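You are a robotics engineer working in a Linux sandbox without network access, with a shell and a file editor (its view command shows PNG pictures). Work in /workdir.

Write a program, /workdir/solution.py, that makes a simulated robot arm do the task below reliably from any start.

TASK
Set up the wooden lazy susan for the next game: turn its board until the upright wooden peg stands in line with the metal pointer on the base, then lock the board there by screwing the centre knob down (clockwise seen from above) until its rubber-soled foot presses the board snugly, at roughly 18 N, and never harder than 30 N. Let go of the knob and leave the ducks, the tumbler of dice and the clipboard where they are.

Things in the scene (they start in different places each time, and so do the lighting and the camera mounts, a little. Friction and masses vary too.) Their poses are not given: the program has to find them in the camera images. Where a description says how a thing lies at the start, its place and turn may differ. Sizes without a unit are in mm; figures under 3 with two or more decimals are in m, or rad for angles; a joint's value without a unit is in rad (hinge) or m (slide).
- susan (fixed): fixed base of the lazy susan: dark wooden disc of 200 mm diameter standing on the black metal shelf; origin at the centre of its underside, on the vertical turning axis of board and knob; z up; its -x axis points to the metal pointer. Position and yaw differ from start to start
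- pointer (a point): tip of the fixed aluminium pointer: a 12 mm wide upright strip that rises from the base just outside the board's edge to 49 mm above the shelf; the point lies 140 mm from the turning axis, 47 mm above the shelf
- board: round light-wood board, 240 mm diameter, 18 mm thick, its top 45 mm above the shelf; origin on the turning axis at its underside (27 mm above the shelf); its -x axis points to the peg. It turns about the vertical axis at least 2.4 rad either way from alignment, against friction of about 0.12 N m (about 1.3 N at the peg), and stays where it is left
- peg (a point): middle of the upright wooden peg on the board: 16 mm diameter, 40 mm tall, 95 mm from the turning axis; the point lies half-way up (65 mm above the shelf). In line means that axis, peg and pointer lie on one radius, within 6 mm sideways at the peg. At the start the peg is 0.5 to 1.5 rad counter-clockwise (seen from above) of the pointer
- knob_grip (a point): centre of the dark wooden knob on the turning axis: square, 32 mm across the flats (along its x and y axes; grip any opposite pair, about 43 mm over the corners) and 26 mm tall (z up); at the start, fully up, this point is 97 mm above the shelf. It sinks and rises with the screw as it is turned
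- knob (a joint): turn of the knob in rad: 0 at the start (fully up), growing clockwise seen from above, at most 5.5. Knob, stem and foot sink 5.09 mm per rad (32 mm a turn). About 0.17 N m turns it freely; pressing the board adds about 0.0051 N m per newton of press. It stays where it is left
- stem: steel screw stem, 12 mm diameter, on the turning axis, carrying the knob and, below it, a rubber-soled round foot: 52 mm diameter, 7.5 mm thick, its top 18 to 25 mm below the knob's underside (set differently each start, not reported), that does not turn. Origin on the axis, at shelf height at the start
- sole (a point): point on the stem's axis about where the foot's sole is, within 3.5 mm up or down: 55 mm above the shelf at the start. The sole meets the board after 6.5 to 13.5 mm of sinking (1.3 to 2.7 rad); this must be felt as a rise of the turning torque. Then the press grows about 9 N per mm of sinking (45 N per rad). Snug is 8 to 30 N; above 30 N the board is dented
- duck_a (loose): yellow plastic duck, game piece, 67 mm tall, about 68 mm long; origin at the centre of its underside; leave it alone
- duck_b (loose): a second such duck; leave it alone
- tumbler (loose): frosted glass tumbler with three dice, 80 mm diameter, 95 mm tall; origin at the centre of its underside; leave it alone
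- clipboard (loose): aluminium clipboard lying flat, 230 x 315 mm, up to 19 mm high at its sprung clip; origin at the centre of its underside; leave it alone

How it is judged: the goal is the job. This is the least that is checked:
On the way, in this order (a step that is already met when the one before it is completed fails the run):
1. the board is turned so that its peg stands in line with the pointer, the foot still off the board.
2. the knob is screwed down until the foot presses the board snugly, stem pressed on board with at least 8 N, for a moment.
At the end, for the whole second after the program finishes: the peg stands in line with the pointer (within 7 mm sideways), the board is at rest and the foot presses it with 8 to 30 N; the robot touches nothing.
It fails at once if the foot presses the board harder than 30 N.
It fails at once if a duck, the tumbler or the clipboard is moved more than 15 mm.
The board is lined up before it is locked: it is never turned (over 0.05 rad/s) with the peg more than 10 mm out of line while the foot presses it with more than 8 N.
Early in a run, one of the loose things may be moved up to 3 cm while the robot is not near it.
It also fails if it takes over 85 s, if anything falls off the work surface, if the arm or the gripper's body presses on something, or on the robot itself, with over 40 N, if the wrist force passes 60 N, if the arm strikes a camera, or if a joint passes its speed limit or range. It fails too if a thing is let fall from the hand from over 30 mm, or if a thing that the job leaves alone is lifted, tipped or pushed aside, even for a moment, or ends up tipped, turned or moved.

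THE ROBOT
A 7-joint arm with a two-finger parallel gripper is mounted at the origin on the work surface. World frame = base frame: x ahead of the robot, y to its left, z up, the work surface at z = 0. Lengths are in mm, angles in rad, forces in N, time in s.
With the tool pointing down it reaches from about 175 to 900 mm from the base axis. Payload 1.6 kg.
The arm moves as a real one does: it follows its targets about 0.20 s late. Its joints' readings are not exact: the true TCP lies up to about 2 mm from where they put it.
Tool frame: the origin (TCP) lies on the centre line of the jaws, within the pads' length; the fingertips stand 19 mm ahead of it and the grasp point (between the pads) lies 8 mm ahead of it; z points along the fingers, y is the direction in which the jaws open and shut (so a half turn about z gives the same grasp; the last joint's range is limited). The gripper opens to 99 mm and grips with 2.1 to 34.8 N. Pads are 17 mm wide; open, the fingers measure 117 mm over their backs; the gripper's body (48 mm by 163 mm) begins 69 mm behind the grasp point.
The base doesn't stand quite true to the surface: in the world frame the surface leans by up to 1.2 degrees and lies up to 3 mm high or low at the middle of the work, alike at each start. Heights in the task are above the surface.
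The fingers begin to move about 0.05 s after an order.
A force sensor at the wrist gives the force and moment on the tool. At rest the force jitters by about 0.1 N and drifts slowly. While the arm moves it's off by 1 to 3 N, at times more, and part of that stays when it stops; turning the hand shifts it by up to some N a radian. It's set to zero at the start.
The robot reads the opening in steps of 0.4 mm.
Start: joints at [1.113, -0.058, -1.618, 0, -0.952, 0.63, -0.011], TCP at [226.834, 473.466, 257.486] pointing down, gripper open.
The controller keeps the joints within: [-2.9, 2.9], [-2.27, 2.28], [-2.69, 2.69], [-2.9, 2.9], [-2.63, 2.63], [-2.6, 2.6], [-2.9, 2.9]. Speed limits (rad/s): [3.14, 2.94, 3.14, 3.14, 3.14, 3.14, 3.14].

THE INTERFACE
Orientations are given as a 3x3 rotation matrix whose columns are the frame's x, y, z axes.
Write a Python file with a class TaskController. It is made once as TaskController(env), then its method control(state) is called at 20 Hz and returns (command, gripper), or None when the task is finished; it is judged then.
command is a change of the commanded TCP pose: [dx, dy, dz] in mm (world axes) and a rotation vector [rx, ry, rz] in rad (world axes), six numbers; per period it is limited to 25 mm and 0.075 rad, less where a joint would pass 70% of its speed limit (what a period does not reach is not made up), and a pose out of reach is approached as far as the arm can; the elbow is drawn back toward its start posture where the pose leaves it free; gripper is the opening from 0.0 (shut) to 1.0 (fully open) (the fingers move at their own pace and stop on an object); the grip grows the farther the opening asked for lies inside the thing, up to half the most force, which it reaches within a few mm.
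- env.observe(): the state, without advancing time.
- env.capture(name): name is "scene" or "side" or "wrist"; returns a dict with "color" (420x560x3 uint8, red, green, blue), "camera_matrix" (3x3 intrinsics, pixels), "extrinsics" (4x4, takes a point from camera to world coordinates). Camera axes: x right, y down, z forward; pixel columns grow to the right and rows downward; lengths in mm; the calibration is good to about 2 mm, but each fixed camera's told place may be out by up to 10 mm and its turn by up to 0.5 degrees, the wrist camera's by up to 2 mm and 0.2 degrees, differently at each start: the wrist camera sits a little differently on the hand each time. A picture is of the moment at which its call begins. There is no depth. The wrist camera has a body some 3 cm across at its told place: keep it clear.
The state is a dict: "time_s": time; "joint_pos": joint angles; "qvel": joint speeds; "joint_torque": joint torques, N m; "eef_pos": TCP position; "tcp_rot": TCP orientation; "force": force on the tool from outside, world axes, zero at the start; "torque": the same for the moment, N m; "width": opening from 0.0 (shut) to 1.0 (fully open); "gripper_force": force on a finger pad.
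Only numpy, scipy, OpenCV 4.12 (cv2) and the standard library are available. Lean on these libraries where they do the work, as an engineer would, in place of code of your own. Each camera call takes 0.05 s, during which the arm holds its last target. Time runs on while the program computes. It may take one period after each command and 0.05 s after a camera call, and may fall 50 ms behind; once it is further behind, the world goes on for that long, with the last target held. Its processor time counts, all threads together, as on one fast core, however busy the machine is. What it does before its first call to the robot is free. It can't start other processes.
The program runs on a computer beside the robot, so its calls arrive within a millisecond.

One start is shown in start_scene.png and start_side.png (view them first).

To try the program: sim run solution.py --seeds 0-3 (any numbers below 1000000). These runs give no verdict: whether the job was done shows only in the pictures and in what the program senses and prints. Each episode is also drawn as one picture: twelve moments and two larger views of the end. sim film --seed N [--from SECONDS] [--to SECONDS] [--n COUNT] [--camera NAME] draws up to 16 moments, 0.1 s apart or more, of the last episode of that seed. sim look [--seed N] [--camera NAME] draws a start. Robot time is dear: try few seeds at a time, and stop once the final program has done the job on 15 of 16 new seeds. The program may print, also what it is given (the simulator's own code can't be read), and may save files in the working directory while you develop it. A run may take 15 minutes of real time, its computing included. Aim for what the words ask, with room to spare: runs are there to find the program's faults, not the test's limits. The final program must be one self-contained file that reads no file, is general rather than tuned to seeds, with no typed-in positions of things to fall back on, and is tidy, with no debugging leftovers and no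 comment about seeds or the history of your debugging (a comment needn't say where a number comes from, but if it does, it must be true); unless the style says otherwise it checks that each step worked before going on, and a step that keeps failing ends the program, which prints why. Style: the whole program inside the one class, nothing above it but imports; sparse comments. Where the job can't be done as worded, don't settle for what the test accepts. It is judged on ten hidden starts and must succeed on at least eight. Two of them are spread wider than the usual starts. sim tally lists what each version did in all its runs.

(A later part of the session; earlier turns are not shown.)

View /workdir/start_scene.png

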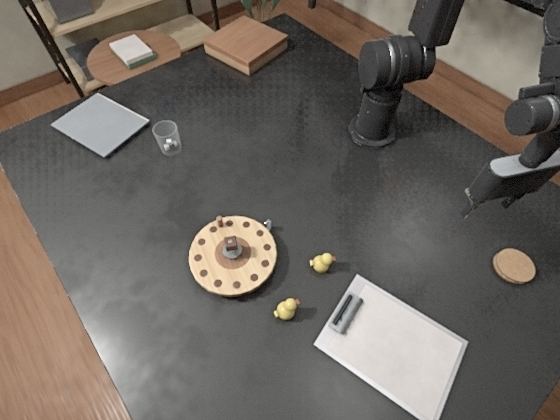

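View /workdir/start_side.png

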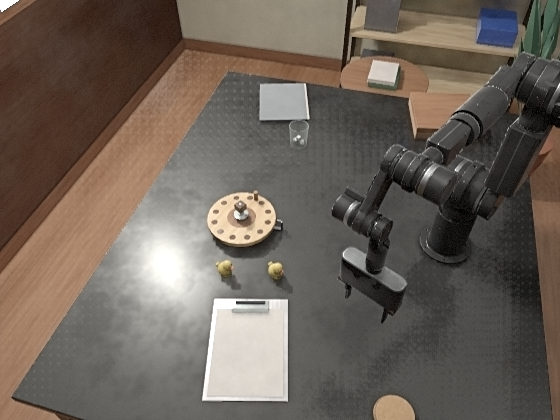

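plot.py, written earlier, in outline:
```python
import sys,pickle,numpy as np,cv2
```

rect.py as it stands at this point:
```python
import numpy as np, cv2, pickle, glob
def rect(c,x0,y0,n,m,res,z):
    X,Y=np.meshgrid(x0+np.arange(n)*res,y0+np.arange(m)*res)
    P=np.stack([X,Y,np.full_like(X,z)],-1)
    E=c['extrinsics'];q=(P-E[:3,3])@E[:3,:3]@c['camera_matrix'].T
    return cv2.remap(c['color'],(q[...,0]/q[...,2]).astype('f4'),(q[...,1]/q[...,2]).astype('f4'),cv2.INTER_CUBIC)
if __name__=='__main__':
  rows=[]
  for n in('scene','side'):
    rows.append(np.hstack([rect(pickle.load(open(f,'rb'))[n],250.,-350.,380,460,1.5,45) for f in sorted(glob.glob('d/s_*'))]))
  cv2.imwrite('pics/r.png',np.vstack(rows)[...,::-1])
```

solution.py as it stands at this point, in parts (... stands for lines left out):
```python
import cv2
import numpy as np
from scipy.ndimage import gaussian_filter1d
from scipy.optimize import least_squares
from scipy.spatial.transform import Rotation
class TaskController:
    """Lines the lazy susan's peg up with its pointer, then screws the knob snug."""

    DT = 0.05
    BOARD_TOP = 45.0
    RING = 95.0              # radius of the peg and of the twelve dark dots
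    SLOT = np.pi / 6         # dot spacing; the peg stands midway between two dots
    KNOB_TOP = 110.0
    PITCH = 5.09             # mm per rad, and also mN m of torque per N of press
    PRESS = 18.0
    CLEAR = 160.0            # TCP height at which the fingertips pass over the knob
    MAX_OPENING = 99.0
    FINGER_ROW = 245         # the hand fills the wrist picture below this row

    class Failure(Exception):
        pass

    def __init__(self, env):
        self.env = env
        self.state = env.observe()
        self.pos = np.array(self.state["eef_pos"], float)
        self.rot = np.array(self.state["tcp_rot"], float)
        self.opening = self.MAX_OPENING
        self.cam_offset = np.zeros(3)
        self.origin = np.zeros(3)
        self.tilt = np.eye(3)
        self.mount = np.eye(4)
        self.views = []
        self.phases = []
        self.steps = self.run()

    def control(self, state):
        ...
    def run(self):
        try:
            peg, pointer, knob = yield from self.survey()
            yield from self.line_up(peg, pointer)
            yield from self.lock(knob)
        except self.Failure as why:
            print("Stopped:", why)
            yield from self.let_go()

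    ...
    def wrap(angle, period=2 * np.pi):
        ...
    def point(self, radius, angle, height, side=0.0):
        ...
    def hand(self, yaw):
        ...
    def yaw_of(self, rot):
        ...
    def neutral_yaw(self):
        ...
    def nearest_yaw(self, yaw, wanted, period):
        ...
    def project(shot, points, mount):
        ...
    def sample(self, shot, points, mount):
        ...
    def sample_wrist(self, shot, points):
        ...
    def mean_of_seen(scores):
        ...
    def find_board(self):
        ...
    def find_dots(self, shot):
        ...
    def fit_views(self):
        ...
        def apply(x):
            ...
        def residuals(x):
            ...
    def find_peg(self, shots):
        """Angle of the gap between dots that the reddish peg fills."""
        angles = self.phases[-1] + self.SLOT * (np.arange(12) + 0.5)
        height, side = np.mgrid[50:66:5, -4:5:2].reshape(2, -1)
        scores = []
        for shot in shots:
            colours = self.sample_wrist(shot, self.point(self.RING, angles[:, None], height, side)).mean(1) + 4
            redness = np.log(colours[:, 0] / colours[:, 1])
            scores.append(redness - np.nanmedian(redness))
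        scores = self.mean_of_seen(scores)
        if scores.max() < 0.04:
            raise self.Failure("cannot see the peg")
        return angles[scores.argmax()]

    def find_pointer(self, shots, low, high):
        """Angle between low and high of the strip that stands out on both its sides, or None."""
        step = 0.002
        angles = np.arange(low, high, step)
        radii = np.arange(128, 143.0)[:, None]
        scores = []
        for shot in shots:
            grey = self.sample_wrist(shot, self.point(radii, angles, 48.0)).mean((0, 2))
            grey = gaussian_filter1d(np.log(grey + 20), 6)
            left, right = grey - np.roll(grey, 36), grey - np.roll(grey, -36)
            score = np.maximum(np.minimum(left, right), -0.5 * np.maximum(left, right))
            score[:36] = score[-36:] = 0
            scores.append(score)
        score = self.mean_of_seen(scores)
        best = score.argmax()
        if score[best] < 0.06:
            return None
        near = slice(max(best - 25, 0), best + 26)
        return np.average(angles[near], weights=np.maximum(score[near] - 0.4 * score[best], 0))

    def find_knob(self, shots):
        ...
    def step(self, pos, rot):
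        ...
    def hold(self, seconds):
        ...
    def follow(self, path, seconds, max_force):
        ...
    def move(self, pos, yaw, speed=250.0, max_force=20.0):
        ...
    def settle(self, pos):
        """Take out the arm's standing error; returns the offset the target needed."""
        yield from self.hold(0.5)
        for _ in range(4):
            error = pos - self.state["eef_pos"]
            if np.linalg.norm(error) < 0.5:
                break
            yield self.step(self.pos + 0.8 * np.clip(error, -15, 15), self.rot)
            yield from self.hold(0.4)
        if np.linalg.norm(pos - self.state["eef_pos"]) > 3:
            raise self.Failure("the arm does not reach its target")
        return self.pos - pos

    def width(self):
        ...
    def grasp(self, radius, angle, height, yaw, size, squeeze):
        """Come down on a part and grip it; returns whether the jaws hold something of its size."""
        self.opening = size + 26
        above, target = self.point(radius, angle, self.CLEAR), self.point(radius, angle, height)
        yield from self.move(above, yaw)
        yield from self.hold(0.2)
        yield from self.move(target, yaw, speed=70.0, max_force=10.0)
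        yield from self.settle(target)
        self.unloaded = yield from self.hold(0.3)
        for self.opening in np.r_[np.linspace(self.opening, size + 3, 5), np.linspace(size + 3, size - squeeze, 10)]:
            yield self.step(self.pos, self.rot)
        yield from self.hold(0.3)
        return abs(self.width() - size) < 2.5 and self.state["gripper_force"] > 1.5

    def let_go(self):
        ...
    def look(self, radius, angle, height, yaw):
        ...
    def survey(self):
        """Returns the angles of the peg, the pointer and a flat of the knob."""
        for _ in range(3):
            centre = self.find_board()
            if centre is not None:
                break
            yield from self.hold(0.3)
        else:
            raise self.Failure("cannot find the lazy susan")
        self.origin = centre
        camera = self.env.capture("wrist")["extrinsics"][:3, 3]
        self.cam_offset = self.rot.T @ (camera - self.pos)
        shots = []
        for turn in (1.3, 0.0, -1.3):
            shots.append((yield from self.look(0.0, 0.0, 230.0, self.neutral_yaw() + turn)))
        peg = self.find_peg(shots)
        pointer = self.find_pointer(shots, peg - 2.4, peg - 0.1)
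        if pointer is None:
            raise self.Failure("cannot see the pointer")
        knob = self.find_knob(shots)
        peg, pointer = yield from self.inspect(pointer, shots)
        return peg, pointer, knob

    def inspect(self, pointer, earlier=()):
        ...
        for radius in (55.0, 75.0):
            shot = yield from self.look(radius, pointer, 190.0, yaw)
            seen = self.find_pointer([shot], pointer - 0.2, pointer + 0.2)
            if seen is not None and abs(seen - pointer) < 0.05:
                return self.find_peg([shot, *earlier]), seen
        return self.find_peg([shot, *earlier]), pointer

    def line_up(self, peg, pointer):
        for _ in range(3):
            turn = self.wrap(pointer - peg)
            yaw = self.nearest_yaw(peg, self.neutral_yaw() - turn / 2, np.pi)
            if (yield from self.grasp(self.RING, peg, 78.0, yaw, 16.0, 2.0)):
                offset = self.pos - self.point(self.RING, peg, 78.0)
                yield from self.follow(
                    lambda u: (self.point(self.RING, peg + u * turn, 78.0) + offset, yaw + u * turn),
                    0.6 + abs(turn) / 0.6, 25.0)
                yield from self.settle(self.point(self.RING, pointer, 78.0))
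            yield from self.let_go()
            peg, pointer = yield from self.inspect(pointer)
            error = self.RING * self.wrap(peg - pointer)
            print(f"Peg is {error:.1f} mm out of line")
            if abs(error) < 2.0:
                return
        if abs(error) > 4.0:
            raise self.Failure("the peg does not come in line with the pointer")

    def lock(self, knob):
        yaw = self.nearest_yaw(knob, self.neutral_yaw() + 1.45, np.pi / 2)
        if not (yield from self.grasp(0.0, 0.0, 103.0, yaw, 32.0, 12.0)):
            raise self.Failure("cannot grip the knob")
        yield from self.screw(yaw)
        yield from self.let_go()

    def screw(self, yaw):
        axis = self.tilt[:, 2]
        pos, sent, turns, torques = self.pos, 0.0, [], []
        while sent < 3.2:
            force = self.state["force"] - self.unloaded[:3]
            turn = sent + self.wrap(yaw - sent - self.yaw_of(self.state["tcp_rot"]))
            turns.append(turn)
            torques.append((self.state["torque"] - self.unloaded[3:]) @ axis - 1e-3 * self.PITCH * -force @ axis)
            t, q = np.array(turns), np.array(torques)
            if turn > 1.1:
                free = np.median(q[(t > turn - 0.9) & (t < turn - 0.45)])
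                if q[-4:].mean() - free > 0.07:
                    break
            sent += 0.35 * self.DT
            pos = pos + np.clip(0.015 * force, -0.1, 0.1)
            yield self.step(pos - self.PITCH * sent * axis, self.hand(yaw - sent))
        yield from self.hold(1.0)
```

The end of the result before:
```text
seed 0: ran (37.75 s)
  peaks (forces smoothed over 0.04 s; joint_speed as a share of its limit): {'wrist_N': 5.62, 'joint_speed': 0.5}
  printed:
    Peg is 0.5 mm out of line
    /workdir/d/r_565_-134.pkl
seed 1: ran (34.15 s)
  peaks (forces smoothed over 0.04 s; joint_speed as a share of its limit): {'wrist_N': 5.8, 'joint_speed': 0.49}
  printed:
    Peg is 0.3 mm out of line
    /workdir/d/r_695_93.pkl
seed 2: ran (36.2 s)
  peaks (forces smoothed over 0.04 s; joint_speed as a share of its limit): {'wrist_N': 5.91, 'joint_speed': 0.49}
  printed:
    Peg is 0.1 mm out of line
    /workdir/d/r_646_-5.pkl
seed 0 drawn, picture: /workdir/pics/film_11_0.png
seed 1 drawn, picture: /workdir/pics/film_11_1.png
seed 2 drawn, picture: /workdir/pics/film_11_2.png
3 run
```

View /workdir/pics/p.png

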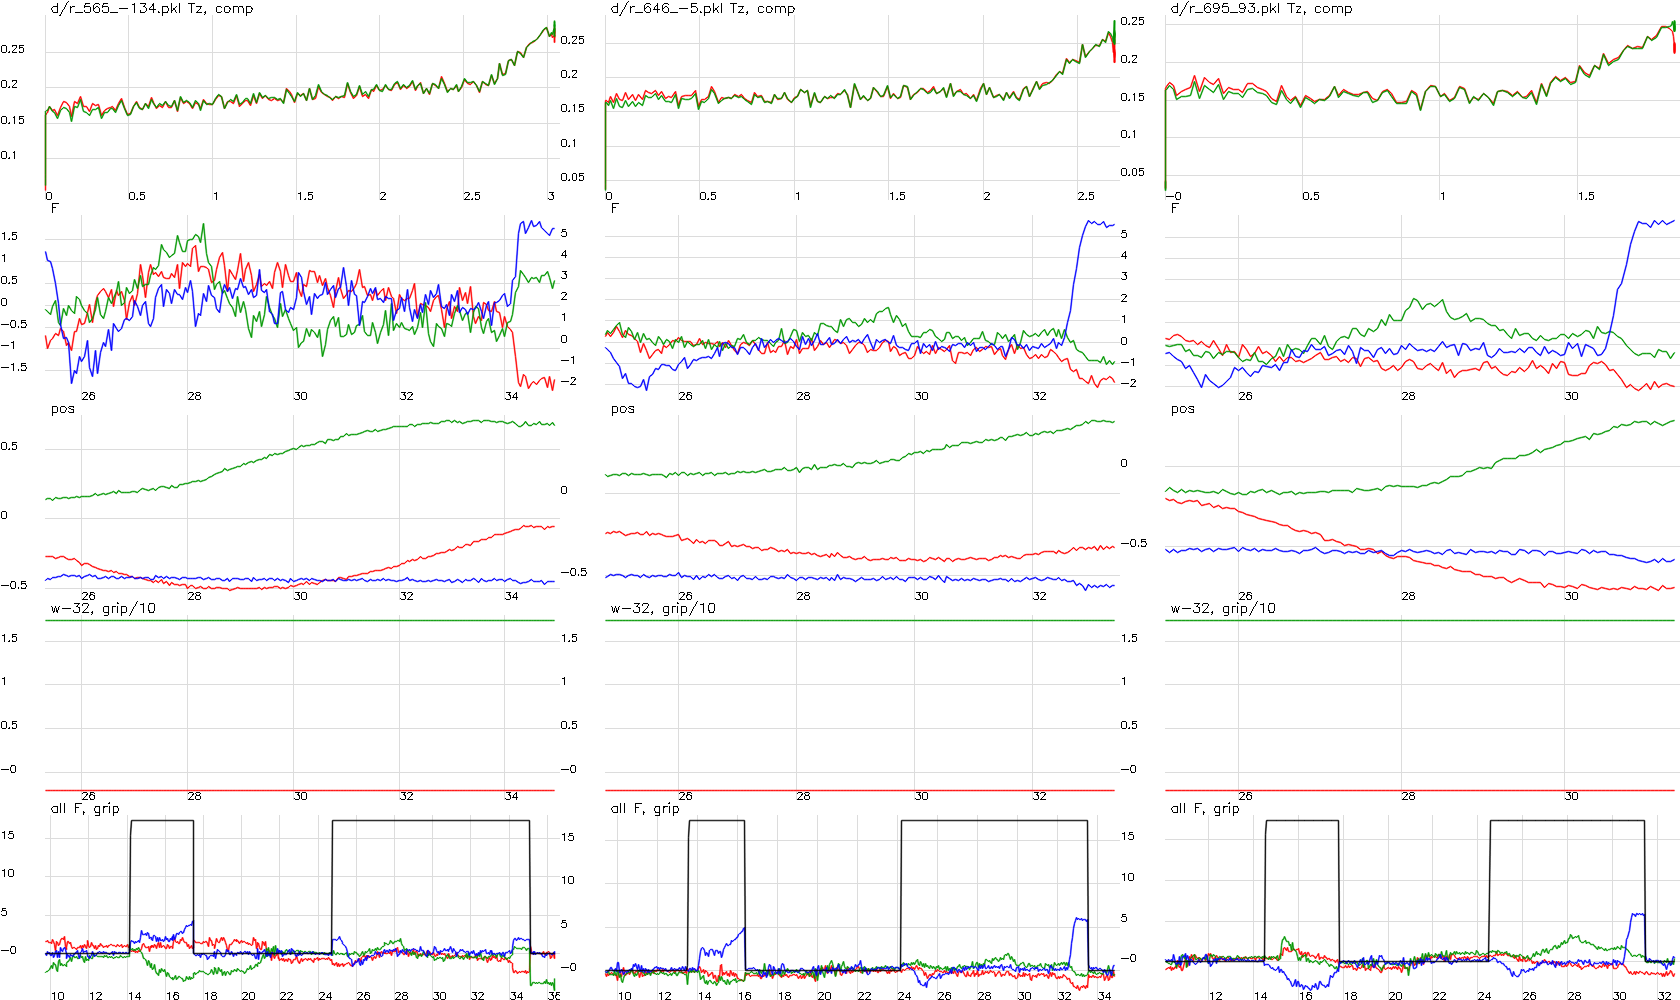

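```bash
cd /workdir; python3 - <<'E'
s=open('solution.py').read()
i=s.index('    def lock(self, knob):')
s=s[:i]+'''    def lock(self, knob):
        for _ in range(3):
            # Start wound back, so that the wrist can make the whole turn in one grip.
            yaw = self.nearest_yaw(knob, self.neutral_yaw() + 1.6, np.pi / 2)
            if (yield from self.grasp(0.0, 0.0, self.KNOB_GRIP, yaw, self.KNOB_SIZE, 12.0)):
                break
            yield from self.let_go()
            knob = self.find_knob([(yield from self.look(0.0, 0.0, 190.0, yaw))])
        else:
            raise self.Failure("cannot grip the knob")
        press = yield from self.screw(yaw)
        yield from self.let_go()
        if not 11.0 < press < 26.0:
            raise self.Failure(f"the foot presses with about {press:.0f} N, which is not snug")
        return press

    def estimate_press(self, turns, torques):
        """Press in N, from the best fit of a drifting baseline and a ramp to the recent torque."""
        turns, torques = np.array(turns) - turns[-1], np.array(torques)
        turns, torques = turns[turns > -1.3], torques[turns > -1.3]
        noise, slope = 0.006, 1e-3 * self.PITCH * self.STIFFNESS
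        priors = np.array([[0, noise / 0.02, 0], [0, 0, noise / 0.03]])
        wanted = np.r_[torques, 0.0, priors[1, 2] * slope]
        fits = []
        for past in np.arange(0.0, min(0.8, -turns[0] - 0.1), 0.01):
            model = np.r_[np.c_[np.ones_like(turns), turns, np.maximum(turns + past, 0)], priors]
            x = np.linalg.lstsq(model, wanted, rcond=None)[0]
            fits.append((np.sum((model @ x - wanted) ** 2), x[2] * past))
        return 1e3 * min(fits)[1] / self.PITCH if fits else 0.0

    def screw(self, yaw):
        """Turn the gripped knob, sinking with it and yielding to side forces; returns the press."""
        axis = self.tilt[:, 2]
        pos, sent, press, turns, torques = self.pos, 0.0, 0.0, [], []
        coasted = 0
        while coasted < 8:
            force = self.state["force"] - self.unloaded[:3]
            turn = sent + self.wrap(yaw - sent - self.yaw_of(self.state["tcp_rot"]))
            # Through the thread, a push along the axis does part of the turning.
            torque = (self.state["torque"] - self.unloaded[3:] + 1e-3 * self.PITCH * force) @ axis
            if np.linalg.norm(force) > 25 or torque > 0.45 or sent - turn > 0.3:
                raise self.Failure("the knob jams")
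            if abs(self.width() - self.KNOB_SIZE) > 3:
                raise self.Failure("the knob slips in the jaws")
            if turn > 0.1:
                turns.append(turn)
                torques.append(torque)
                press = self.estimate_press(turns, torques)
            # The arm lags, so the turn is ended a little early.
            if coasted or press > self.PRESS - 1.0:
                coasted += 1
            elif self.state["joint_pos"][6] > 2.75:
                raise self.Failure("the wrist is at its limit and the foot is not yet snug")
            else:
                sent += 0.35 * self.DT
            pos = pos + np.clip(0.015 * force, -0.1, 0.1)
            yield self.step(pos - self.PITCH * sent * axis, self.hand(yaw - sent))
        return press
'''
s=s.replace('''            yield from self.line_up(peg, pointer)
            yield from self.lock(knob)
''','''            pointer = yield from self.line_up(peg, pointer)
            press = yield from self.lock(knob)
            peg, pointer = yield from self.inspect(pointer)
            error = self.RING * abs(self.wrap(peg - pointer))
            if error > 5.0:
                raise self.Failure(f"the board is locked with the peg {error:.0f} mm out of line")
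            print(f"Locked at about {press:.1f} N with the peg {error:.1f} mm out of line")
''')
s=s.replace('''            error = self.RING * self.wrap(peg - pointer)
            print(f"Peg is {error:.1f} mm out of line")
            if abs(error) < 2.0:
                return
        if abs(error) > 4.0:
            raise self.Failure("the peg does not come in line with the pointer")
''','''            if self.RING * abs(self.wrap(peg - pointer)) < 2.5:
                return pointer
        raise self.Failure("the peg does not come in line with the pointer")
''')
s=s.replace("78.0","self.PEG_GRIP").replace("yaw, 16.0, 2.0","yaw, self.PEG_SIZE, 2.0")
s=s.replace('''    KNOB_TOP = 110.0
''','''    PEG_SIZE = 16.0
    PEG_GRIP = 78.0          # TCP height when holding the peg
    KNOB_SIZE = 32.0
    KNOB_GRIP = 103.0        # TCP height when taking the knob
    KNOB_TOP = 110.0
''').replace('''    PRESS = 18.0
''','''    STIFFNESS = 45.0         # N of press per rad once the foot is down
    PRESS = 18.0
''').replace('''        self.cam_offset = np.zeros(3)
''','''        self.unloaded = np.zeros(6)
        self.cam_offset = np.zeros(3)
''').replace('''standing error; returns the offset the target needed."""''','''standing error."""''').replace('''        return self.pos - pos
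''','')
s=s.replace('''        for self.opening in np.r_[np.linspace(self.opening, size + 3, 5), np.linspace(size + 3, size - squeeze, 10)]:
''','''        for opening in np.r_[np.linspace(self.opening, size + 3, 5), np.linspace(size + 3, size - squeeze, 10)]:
            self.opening = opening
''')
s=s.replace('''        for turn in (1.3, 0.0, -1.3):''','''        # Views at different hand yaws separate the camera's mounting error from the board's place.
        for turn in (1.3, 0.0, -1.3):''')
s=s.replace('''    def line_up(self, peg, pointer):
''','''    def line_up(self, peg, pointer):
        """Carry the peg round to the pointer; returns the pointer's angle as last seen."""
''')
open('solution.py','w').write(s)
E
rm d/r_*; cat solution.py wrap.txt > dev.py; sim run dev.py --seeds 3-8; python3 plot.py $(ls d/r_* | head -3); cp pics/p.png pics/p1.png;  python3 plot.py $(ls d/r_* | tail -3)
```

View /workdir/pics/p1.png

View /workdir/pics/p.png

```text
seed 3: ran (36.95 s)
  peaks (forces smoothed over 0.04 s; joint_speed as a share of its limit): {'wrist_N': 4.67, 'joint_speed': 0.5}
  printed:
    Locked at about 19.9 N with the peg 0.4 mm out of line
    /workdir/d/r_597_-83.pkl
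seed 4: ran (37.95 s)
  peaks (forces smoothed over 0.04 s; joint_speed as a share of its limit): {'wrist_N': 4.55, 'joint_speed': 0.52}
  printed:
    Locked at about 19.3 N with the peg 0.4 mm out of line
    /workdir/d/r_550_7.pkl
seed 5: ran (39.55 s)
  peaks (forces smoothed over 0.04 s; joint_speed as a share of its limit): {'wrist_N': 6.39, 'joint_speed': 0.48}
  printed:
    Locked at about 19.4 N with the peg 0.4 mm out of line
    /workdir/d/r_655_-58.pkl
seed 6: ran (35.95 s)
  peaks (forces smoothed over 0.04 s; joint_speed as a share of its limit): {'wrist_N': 4.63, 'joint_speed': 0.49}
  printed:
    Locked at about 18.9 N with the peg 0.4 mm out of line
    /workdir/d/r_573_-22.pkl
seed 7: ran (36.85 s)
  peaks (forces smoothed over 0.04 s; joint_speed as a share of its limit): {'wrist_N': 5.14, 'joint_speed': 0.5}
  printed:
    Locked at about 20.7 N with the peg 0.5 mm out of line
    /workdir/d/r_594_78.pkl
seed 8: ran (35.3 s)
  peaks (forces smoothed over 0.04 s; joint_speed as a share of its limit): {'wrist_N': 6.33, 'joint_speed': 0.48}
  printed:
    Locked at about 20.3 N with the peg 0.3 mm out of line
    /workdir/d/r_620_185.pkl
seed 3 drawn, picture: /workdir/pics/film_17_3.png
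seed 4 drawn, picture: /workdir/pics/film_17_4.png
seed 5 drawn, picture: /workdir/pics/film_17_5.png
seed 6 drawn, picture: /workdir/pics/film_17_6.png
seed 7 drawn, picture: /workdir/pics/film_17_7.png
seed 8 drawn, picture: /workdir/pics/film_17_8.png
6 run
```

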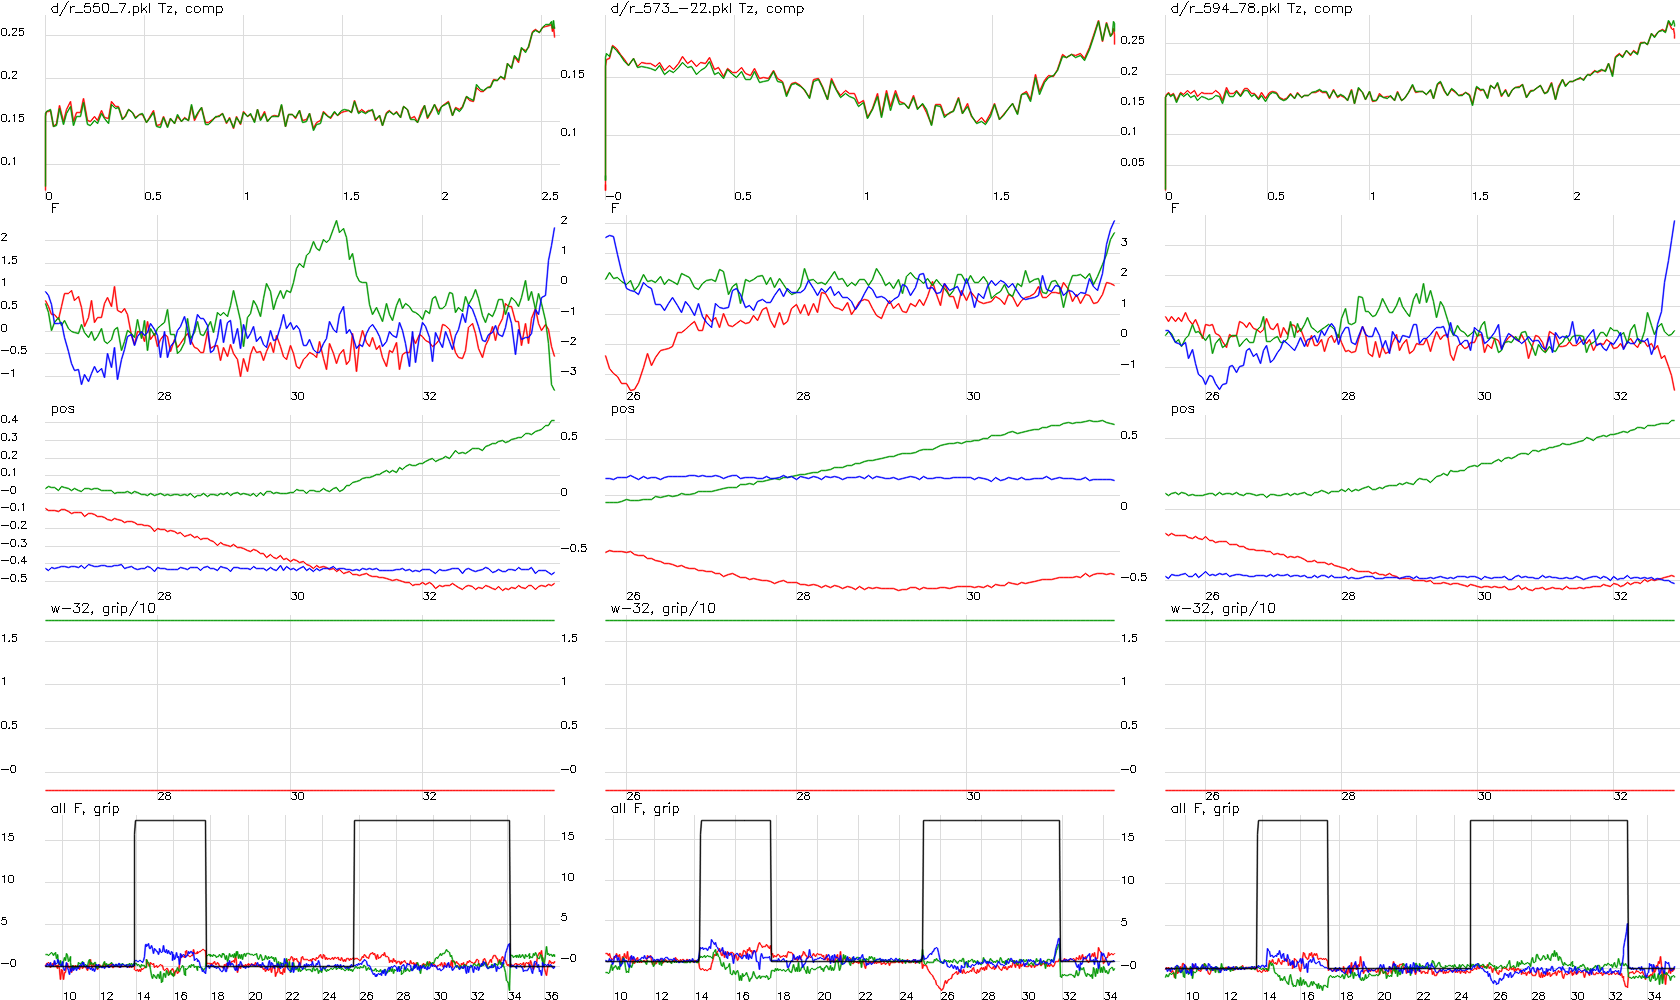

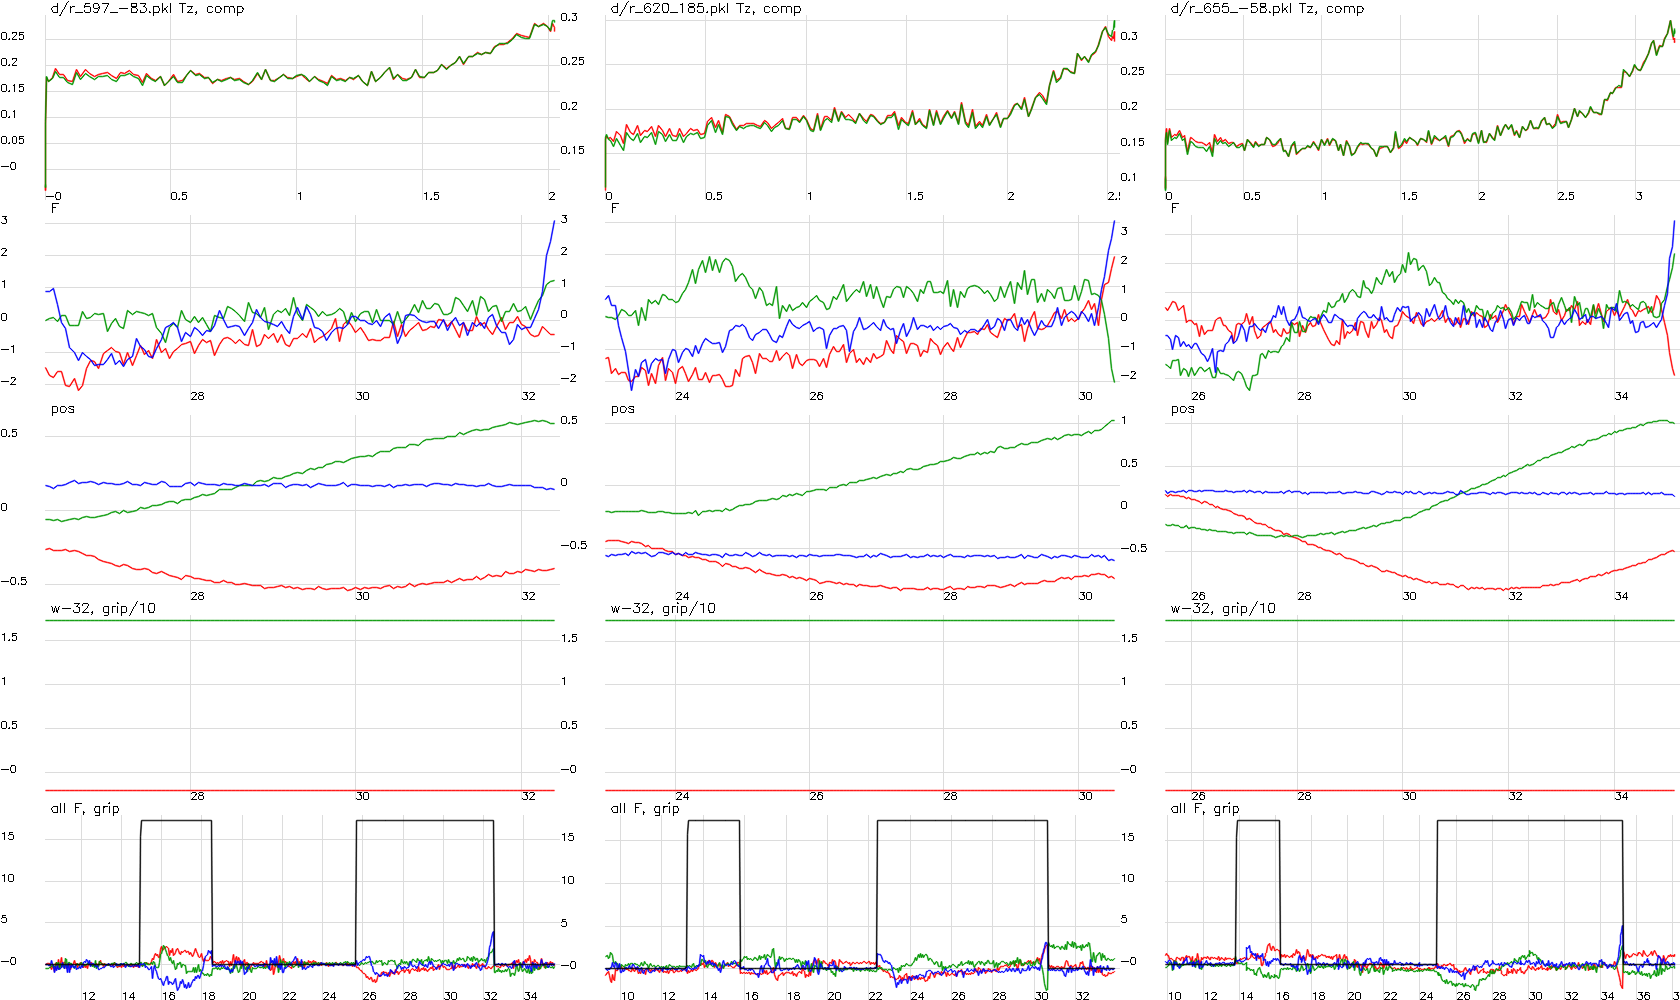

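```bash
cd /workdir; cat > chk.py <<'E'
import sys,pickle,numpy as np,cv2
from plot import panel
ims=[]
for f in sys.argv[1:]:
    d=pickle.load(open(f,'rb'));log=d['log'];I=[i for i,l in enumerate(log) if l[0]=='screw']
    g=lambda L,k:np.array([l[1][k] for l in L]);ax=d['tilt'][:,2]
    R=g(log,'tcp_rot');yaw=np.unwrap(np.arctan2(R[:,1,0],R[:,0,0]));turn=yaw[I[0]]-yaw
    q=g(log,'torque')@ax+.00509*g(log,'force')@ax;q-=d['unl'][3:]@ax+.00509*d['unl'][:3]@ax
    I=np.array(I);t=turn[I]
    fr=q[I][(t>.05)&(t<.35)].mean();e=I[-1]
    aft=q[e+6:e+14].mean();end=q[e-7:e-2].mean()
    jt=g(log,'joint_torque')[:,6]
    print(f,'turn %.2f fric %.3f end %.3f bias after %.3f press %.1f'%(t[-1],fr,end,aft,(end-aft-fr)/.00509),'j7 %.2f..%.2f'%(log[I[0]][1]['joint_pos'][6],log[e][1]['joint_pos'][6]))
    s=slice(I[0]-20,None)
    ims.append(np.vstack([panel(g(log,'time_s')[s],np.c_[q,jt][s],f,H=250),panel(t,np.c_[q,jt][I],f,H=250)]))
while len(ims)%3: ims.append(ims[0]*0)
cv2.imwrite('pics/p.png',np.vstack([np.hstack(ims[i:i+3]) for i in range(0,len(ims),3)]))
E
python3 chk.py d/r_*
```

View /workdir/pics/p.png

```text
d/r_550_7.pkl turn 2.57 fric 0.155 end 0.262 bias after 0.002 press 20.5 j7 -2.19..0.39
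d/r_573_-22.pkl turn 1.97 fric 0.159 end 0.190 bias after -0.064 press 18.6 j7 -1.21..0.77
d/r_594_78.pkl turn 2.50 fric 0.162 end 0.278 bias after 0.015 press 19.8 j7 -1.68..0.82
d/r_597_-83.pkl turn 2.03 fric 0.176 end 0.275 bias after 0.011 press 17.3 j7 -1.25..0.77
d/r_620_185.pkl turn 2.54 fric 0.167 end 0.287 bias after 0.012 press 21.3 j7 -1.35..1.19
d/r_655_-58.pkl turn 3.25 fric 0.151 end 0.310 bias after 0.039 press 23.5 j7 -2.29..0.97
```

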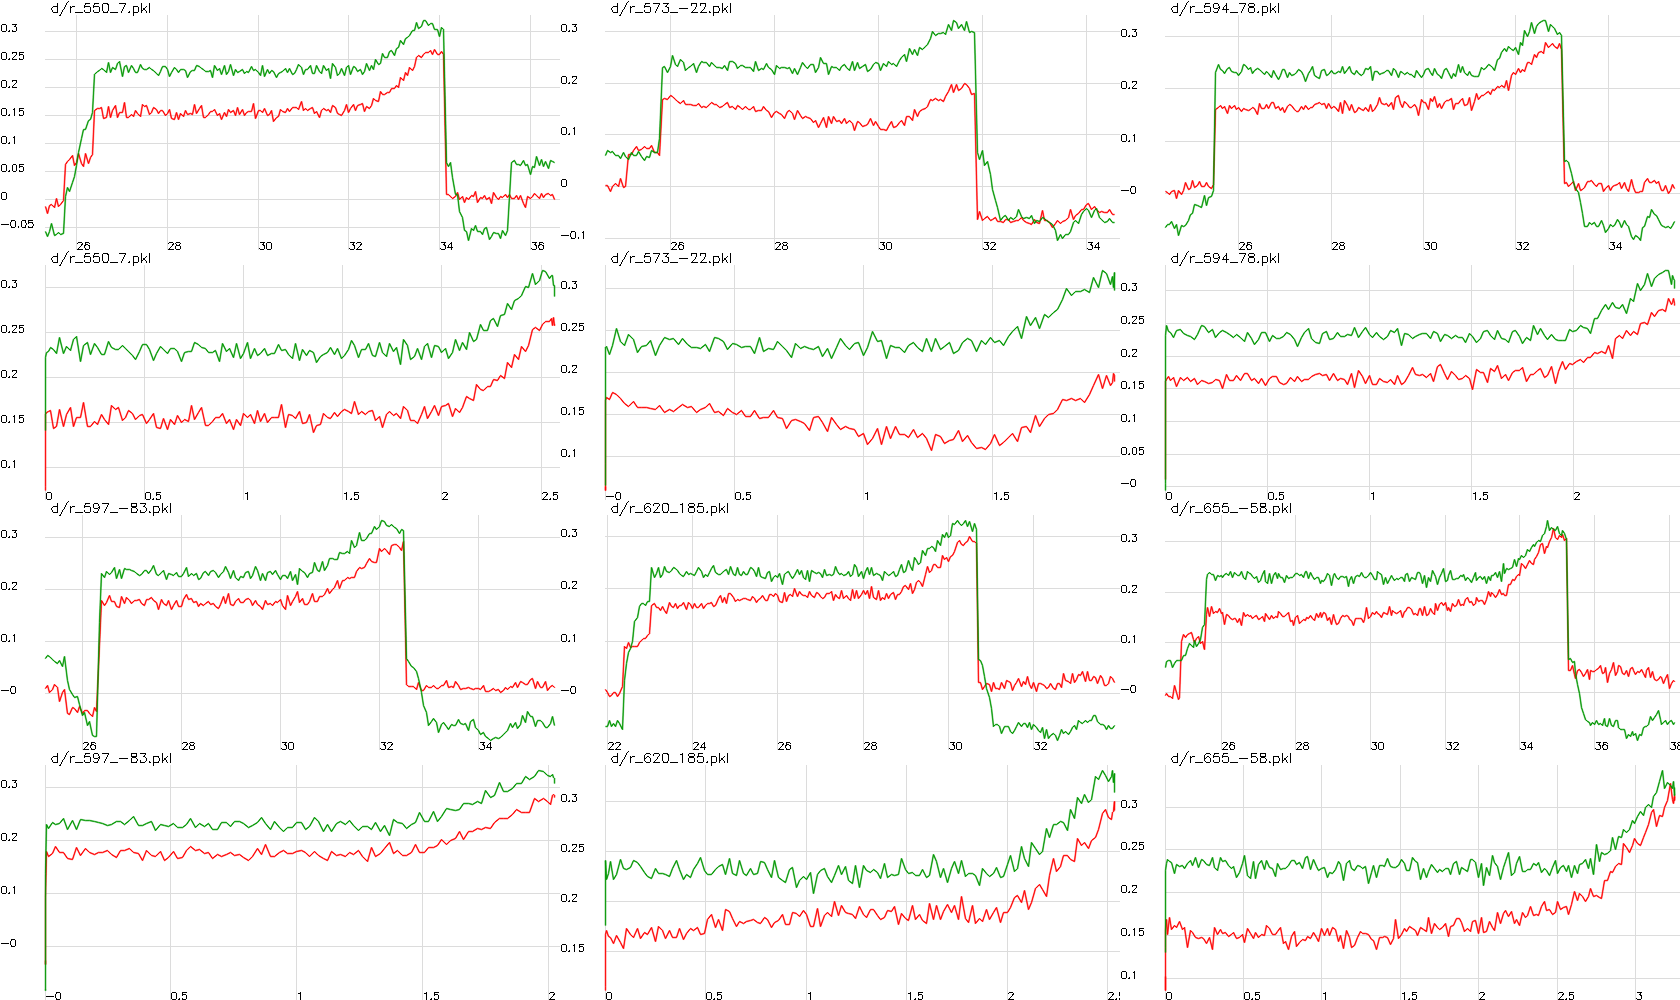

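```bash
cd /workdir; cat > chk2.py <<'E'
import sys,pickle,numpy as np,cv2
from scipy.optimize import least_squares
from plot import panel
X=[];Y=[]
for f in sys.argv[1:]:
    d=pickle.load(open(f,'rb'));L=[l for l in d['log'] if l[0]=='screw']
    g=lambda k:np.array([l[1][k] for l in L]);ax=d['tilt'][:,2]
    R=g('tcp_rot');yaw=np.unwrap(np.arctan2(R[:,1,0],R[:,0,0]));t=yaw[0]-yaw;T=t[-1]
    q=g('joint_torque')[:,6]+.00509*(g('force')-d['unl'][:3])@ax
    m=(t>.15);m[-8:]=0;t=t[m];q=q[m]
    r=least_squares(lambda x:x[0]+x[1]*np.maximum(t-x[2],0)-q,[.23,.2,T-.4]);x=r.x
    print(f,'base %.3f slope %.3f knee %.2f past %.2f | N by torque %.1f, by angle %.1f  sd %.4f'%(*x,T-x[2],x[1]*(T-x[2])/.00509,45*(T-x[2]),r.fun.std()),'j7 %.2f %.2f'%tuple(g('joint_pos')[[0,-1],6]))
    X+=list(t-x[2]);Y+=list(q-x[0])
X=np.array(X);Y=np.array(Y)
print([(round(a,2),round(Y[abs(X-a)<.025].mean(),4)) for a in np.arange(-.3,.5,.05) if (abs(X-a)<.025).any()])
E
python3 chk2.py d/r_* | sed 's/np.float64//g'
```

```text
d/r_550_7.pkl base 0.229 slope 0.198 knee 2.08 past 0.49 | N by torque 19.0, by angle 22.0  sd 0.0064 j7 -2.19 0.39
d/r_573_-22.pkl base 0.229 slope 0.191 knee 1.50 past 0.48 | N by torque 17.8, by angle 21.4  sd 0.0066 j7 -1.21 0.77
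d/r_594_78.pkl base 0.230 slope 0.201 knee 1.98 past 0.52 | N by torque 20.6, by angle 23.5  sd 0.0072 j7 -1.68 0.82
d/r_597_-83.pkl base 0.228 slope 0.178 knee 1.45 past 0.58 | N by torque 20.3, by angle 26.1  sd 0.0069 j7 -1.25 0.77
d/r_620_185.pkl base 0.227 slope 0.208 knee 2.02 past 0.52 | N by torque 21.1, by angle 23.2  sd 0.0073 j7 -1.35 1.19
d/r_655_-58.pkl base 0.230 slope 0.213 knee 2.73 past 0.52 | N by torque 22.0, by angle 23.6  sd 0.0073 j7 -2.29 0.97
[((-0.3), (-0.0014)), ((-0.25), (0.0024)), ((-0.2), (-0.0031)), ((-0.15), (0.0004)), ((-0.1), (0.0)), ((-0.05), (0.0003)), ((-0.0), (0.0067)), ((0.05), (0.0126)), ((0.1), (0.0173)), ((0.15), (0.0292)), ((0.2), (0.0377)), ((0.25), (0.047)), ((0.3), (0.0574)), ((0.35), (0.0729)), ((0.4), (0.0781)), ((0.45), (0.0921))]
```

```bash
cd /workdir; python3 - <<'E'
s=open('solution.py').read()
i=s.index('    def estimate_press')
s=s[:i]+'''    def fit_contact(self, turns, torques):
        """Fit a level and then rising torque; returns the turn at its knee and the N per rad beyond."""
        turns, torques = np.array(turns), np.array(torques)
        knees = turns[-1] - np.arange(0.0, 0.8, 0.01)
        knees = knees[knees > turns[0] + 0.15]
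        if not len(knees):
            return turns[-1], self.STIFFNESS
        load = 1e3 * (torques - torques.mean()) / self.PITCH
        ramps = np.maximum(turns - knees[:, None], 0)
        ramps -= ramps.mean(1, keepdims=True)
        weight = 0.05        # of the nominal stiffness against the readings
        rates = (ramps @ load + weight * self.STIFFNESS) / ((ramps ** 2).sum(1) + weight)
        misfit = ((rates[:, None] * ramps - load) ** 2).sum(1) + weight * (rates - self.STIFFNESS) ** 2
        best = misfit.argmin()
        return knees[best], (rates[best] + self.STIFFNESS) / 2

    def screw(self, yaw):
        """Turn the gripped knob, sinking with it and yielding to side forces; returns the press."""
        axis, speed = self.tilt[:, 2], 0.35
        pos, sent, turns, torques = self.pos, 0.0, [], []
        knee, rate, coasted = np.inf, self.STIFFNESS, 0
        while coasted < 8:
            force = self.state["force"] - self.unloaded[:3]
            moment = (self.state["torque"] - self.unloaded[3:]) @ axis
            turn = sent + self.wrap(yaw - sent - self.yaw_of(self.state["tcp_rot"]))
            if np.linalg.norm(force) > 25 or moment > 0.45 or sent - turn > 0.3:
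                raise self.Failure("the knob jams")
            if abs(self.width() - self.KNOB_SIZE) > 3:
                raise self.Failure("the knob slips in the jaws")
            if turn > 0.15 and not coasted:
                # The last joint's torque, unlike the wrist sensor's, does not drift as the hand turns.
                # Through the thread, a push along the axis does part of the turning.
                turns.append(turn)
                torques.append(self.state["joint_torque"][6] + 1e-3 * self.PITCH * force @ axis)
                knee, rate = self.fit_contact(turns, torques)
            if coasted or rate * (turn + speed * self.LAG - knee) > self.PRESS:
                coasted += 1
            elif self.state["joint_pos"][6] > 2.75:
                raise self.Failure("the wrist is at its limit and the foot is not yet snug")
            else:
                sent += speed * self.DT
            pos = pos + np.clip(0.015 * force, -0.1, 0.1)
            yield self.step(pos - self.PITCH * sent * axis, self.hand(yaw - sent))
        return rate * (turn - knee)
'''
s=s.replace('''    DT = 0.05
''','''    DT = 0.05
    LAG = 0.2
''')
open('solution.py','w').write(s)
E
cat > rep.py <<'E'
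import sys,pickle,numpy as np,warnings
from solution import TaskController as T
for f in sys.argv[1:]:
    d=pickle.load(open(f,'rb'));L=[l for l in d['log'] if l[0]=='screw']
    g=lambda k:np.array([l[1][k] for l in L]);ax=d['tilt'][:,2]
    R=g('tcp_rot');yaw=np.unwrap(np.arctan2(R[:,1,0],R[:,0,0]));t=yaw[0]-yaw
    q=g('joint_torque')[:,6]+.00509*(g('force')-d['unl'][:3])@ax
    coast=t[-1]-t[-8];m=t>.15;t=t[m];q=q[m];P=[]
    for i in range(1,len(t)):
        k,r=T.fit_contact(T,t[:i],q[:i]);P.append(r*(t[i-1]+.07-k))
        if P[-1]>18:break
    print(f,'stop %.2f knee %.2f rate %.1f; largest before knee %.1f coast %.3f'%(t[i-1],k,r,max(np.array(P)[t[:i]<k]),coast))
    if not any(1 for _ in [0]):continue
E
python3 rep.py d/r_*
cat > marg.py <<'E'
import sys,pickle,numpy as np,re,cv2
src=open('solution.py').read()
src=src.replace("        if scores.max() < 0.04:","        print('peg',np.sort(scores)[::-1][:2].round(2),end=' ')\n        if scores.max() < 0.04:")
src=src.replace("        if score[best] < 0.06:","        print('ptr',score[best].round(2),score[abs(angles-angles[best])>.08].max().round(2),end=' ')\n        if score[best] < 0.06:")
exec(src);T=TaskController;ims=[]
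class Env:
    def observe(s): return d['log'][0][1]
for f in sys.argv[1:]:
    d=pickle.load(open(f,'rb'));t=T(Env());t.origin,t.tilt,t.mount=d['origin'],d['tilt'],d['mount'];S=[v[0] for v in d['views']]
    print(f[4:-4],[len(v[1]) for v in d['views']],end=' ');t.phases=d['phases'][:3];peg=t.find_peg(S[:3]);p=t.find_pointer(S[:3],peg-2.4,peg-.1)
    p2=t.find_pointer(S[3:4],p-.2,p+.2);t.phases=d['phases'];pg=t.find_peg(S[-1:]);print('d %.3f gap %.2f ptr-pi %.2f'%(p2-p,peg-p,t.wrap(p-np.pi)),'knob',np.round([t.find_knob([s]) for s in S[:3]],2))
    g=np.arange(-40,40,.4);im=t.sample(S[-1],t.point(np.arange(10,160,.4)[:,None],p2,48.,g),t.mount);im[::6,100]=(0,255,0);ims.append(im)
while len(ims)%8: ims.append(ims[0]*0)
cv2.imwrite('pics/r.png',np.vstack([np.hstack(ims[i:i+8]) for i in range(0,len(ims),8)])[...,::-1].astype('u1'))
E
python3 marg.py d/r_*
```

View /workdir/pics/r.png

View /workdir/pics/film_17_5.png

```text
d/r_550_7.pkl stop 2.45 knee 2.08 rate 42.6; largest before knee 5.8 coast 0.063
d/r_573_-22.pkl stop 1.87 knee 1.50 rate 41.6; largest before knee 6.2 coast 0.064
d/r_594_78.pkl stop 2.35 knee 1.97 rate 41.1; largest before knee 6.2 coast 0.063
d/r_597_-83.pkl stop 1.84 knee 1.45 rate 40.2; largest before knee 5.8 coast 0.064
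d/r_620_185.pkl stop 2.37 knee 2.00 rate 41.2; largest before knee 6.2 coast 0.063
d/r_655_-58.pkl stop 3.08 knee 2.70 rate 41.0; largest before knee 5.8 coast 0.064
550_7 [12, 12, 12, 7, 8, 8] peg [0.11 0.01] ptr 0.66 0.05 ptr 0.74 0.04 peg [0.06 0.01] d 0.000 gap 1.37 ptr-pi -0.42 knob [0.62 0.63 0.63]
573_-22 [12, 12, 12, 7, 8, 8] peg [0.17 0.01] ptr 0.64 0.04 ptr 0.84 0.07 peg [0.1  0.01] d 0.001 gap 1.18 ptr-pi -0.13 knob [1.18 1.16 1.16]
594_78 [12, 12, 12, 7, 8, 8] peg [0.09 0.02] ptr 0.74 0.09 ptr 0.88 0.05 peg [0.09 0.01] d 0.003 gap 1.30 ptr-pi -0.28 knob [0.24 0.24 0.24]
597_-83 [12, 12, 12, 7, 8, 8] peg [0.09 0.01] ptr 0.65 0.09 ptr 0.65 0.09 peg [0.08 0.01] d 0.000 gap 1.24 ptr-pi 0.08 knob [1.11 1.11 1.1 ]
620_185 [12, 12, 12, 7, 8, 8] peg [0.12 0.01] ptr 0.82 0.03 ptr 0.8 0.04 peg [0.08 0.01] d 0.001 gap 0.60 ptr-pi 0.29 knob [0.07 0.07 0.07]
655_-58 [12, 12, 12, 8, 8, 8] peg [0.12 0.02] ptr 0.72 0.03 ptr 0.76 0.06 peg [0.09 0.01] d 0.000 gap 0.56 ptr-pi -0.22 knob [0.61 0.63 0.62]
```

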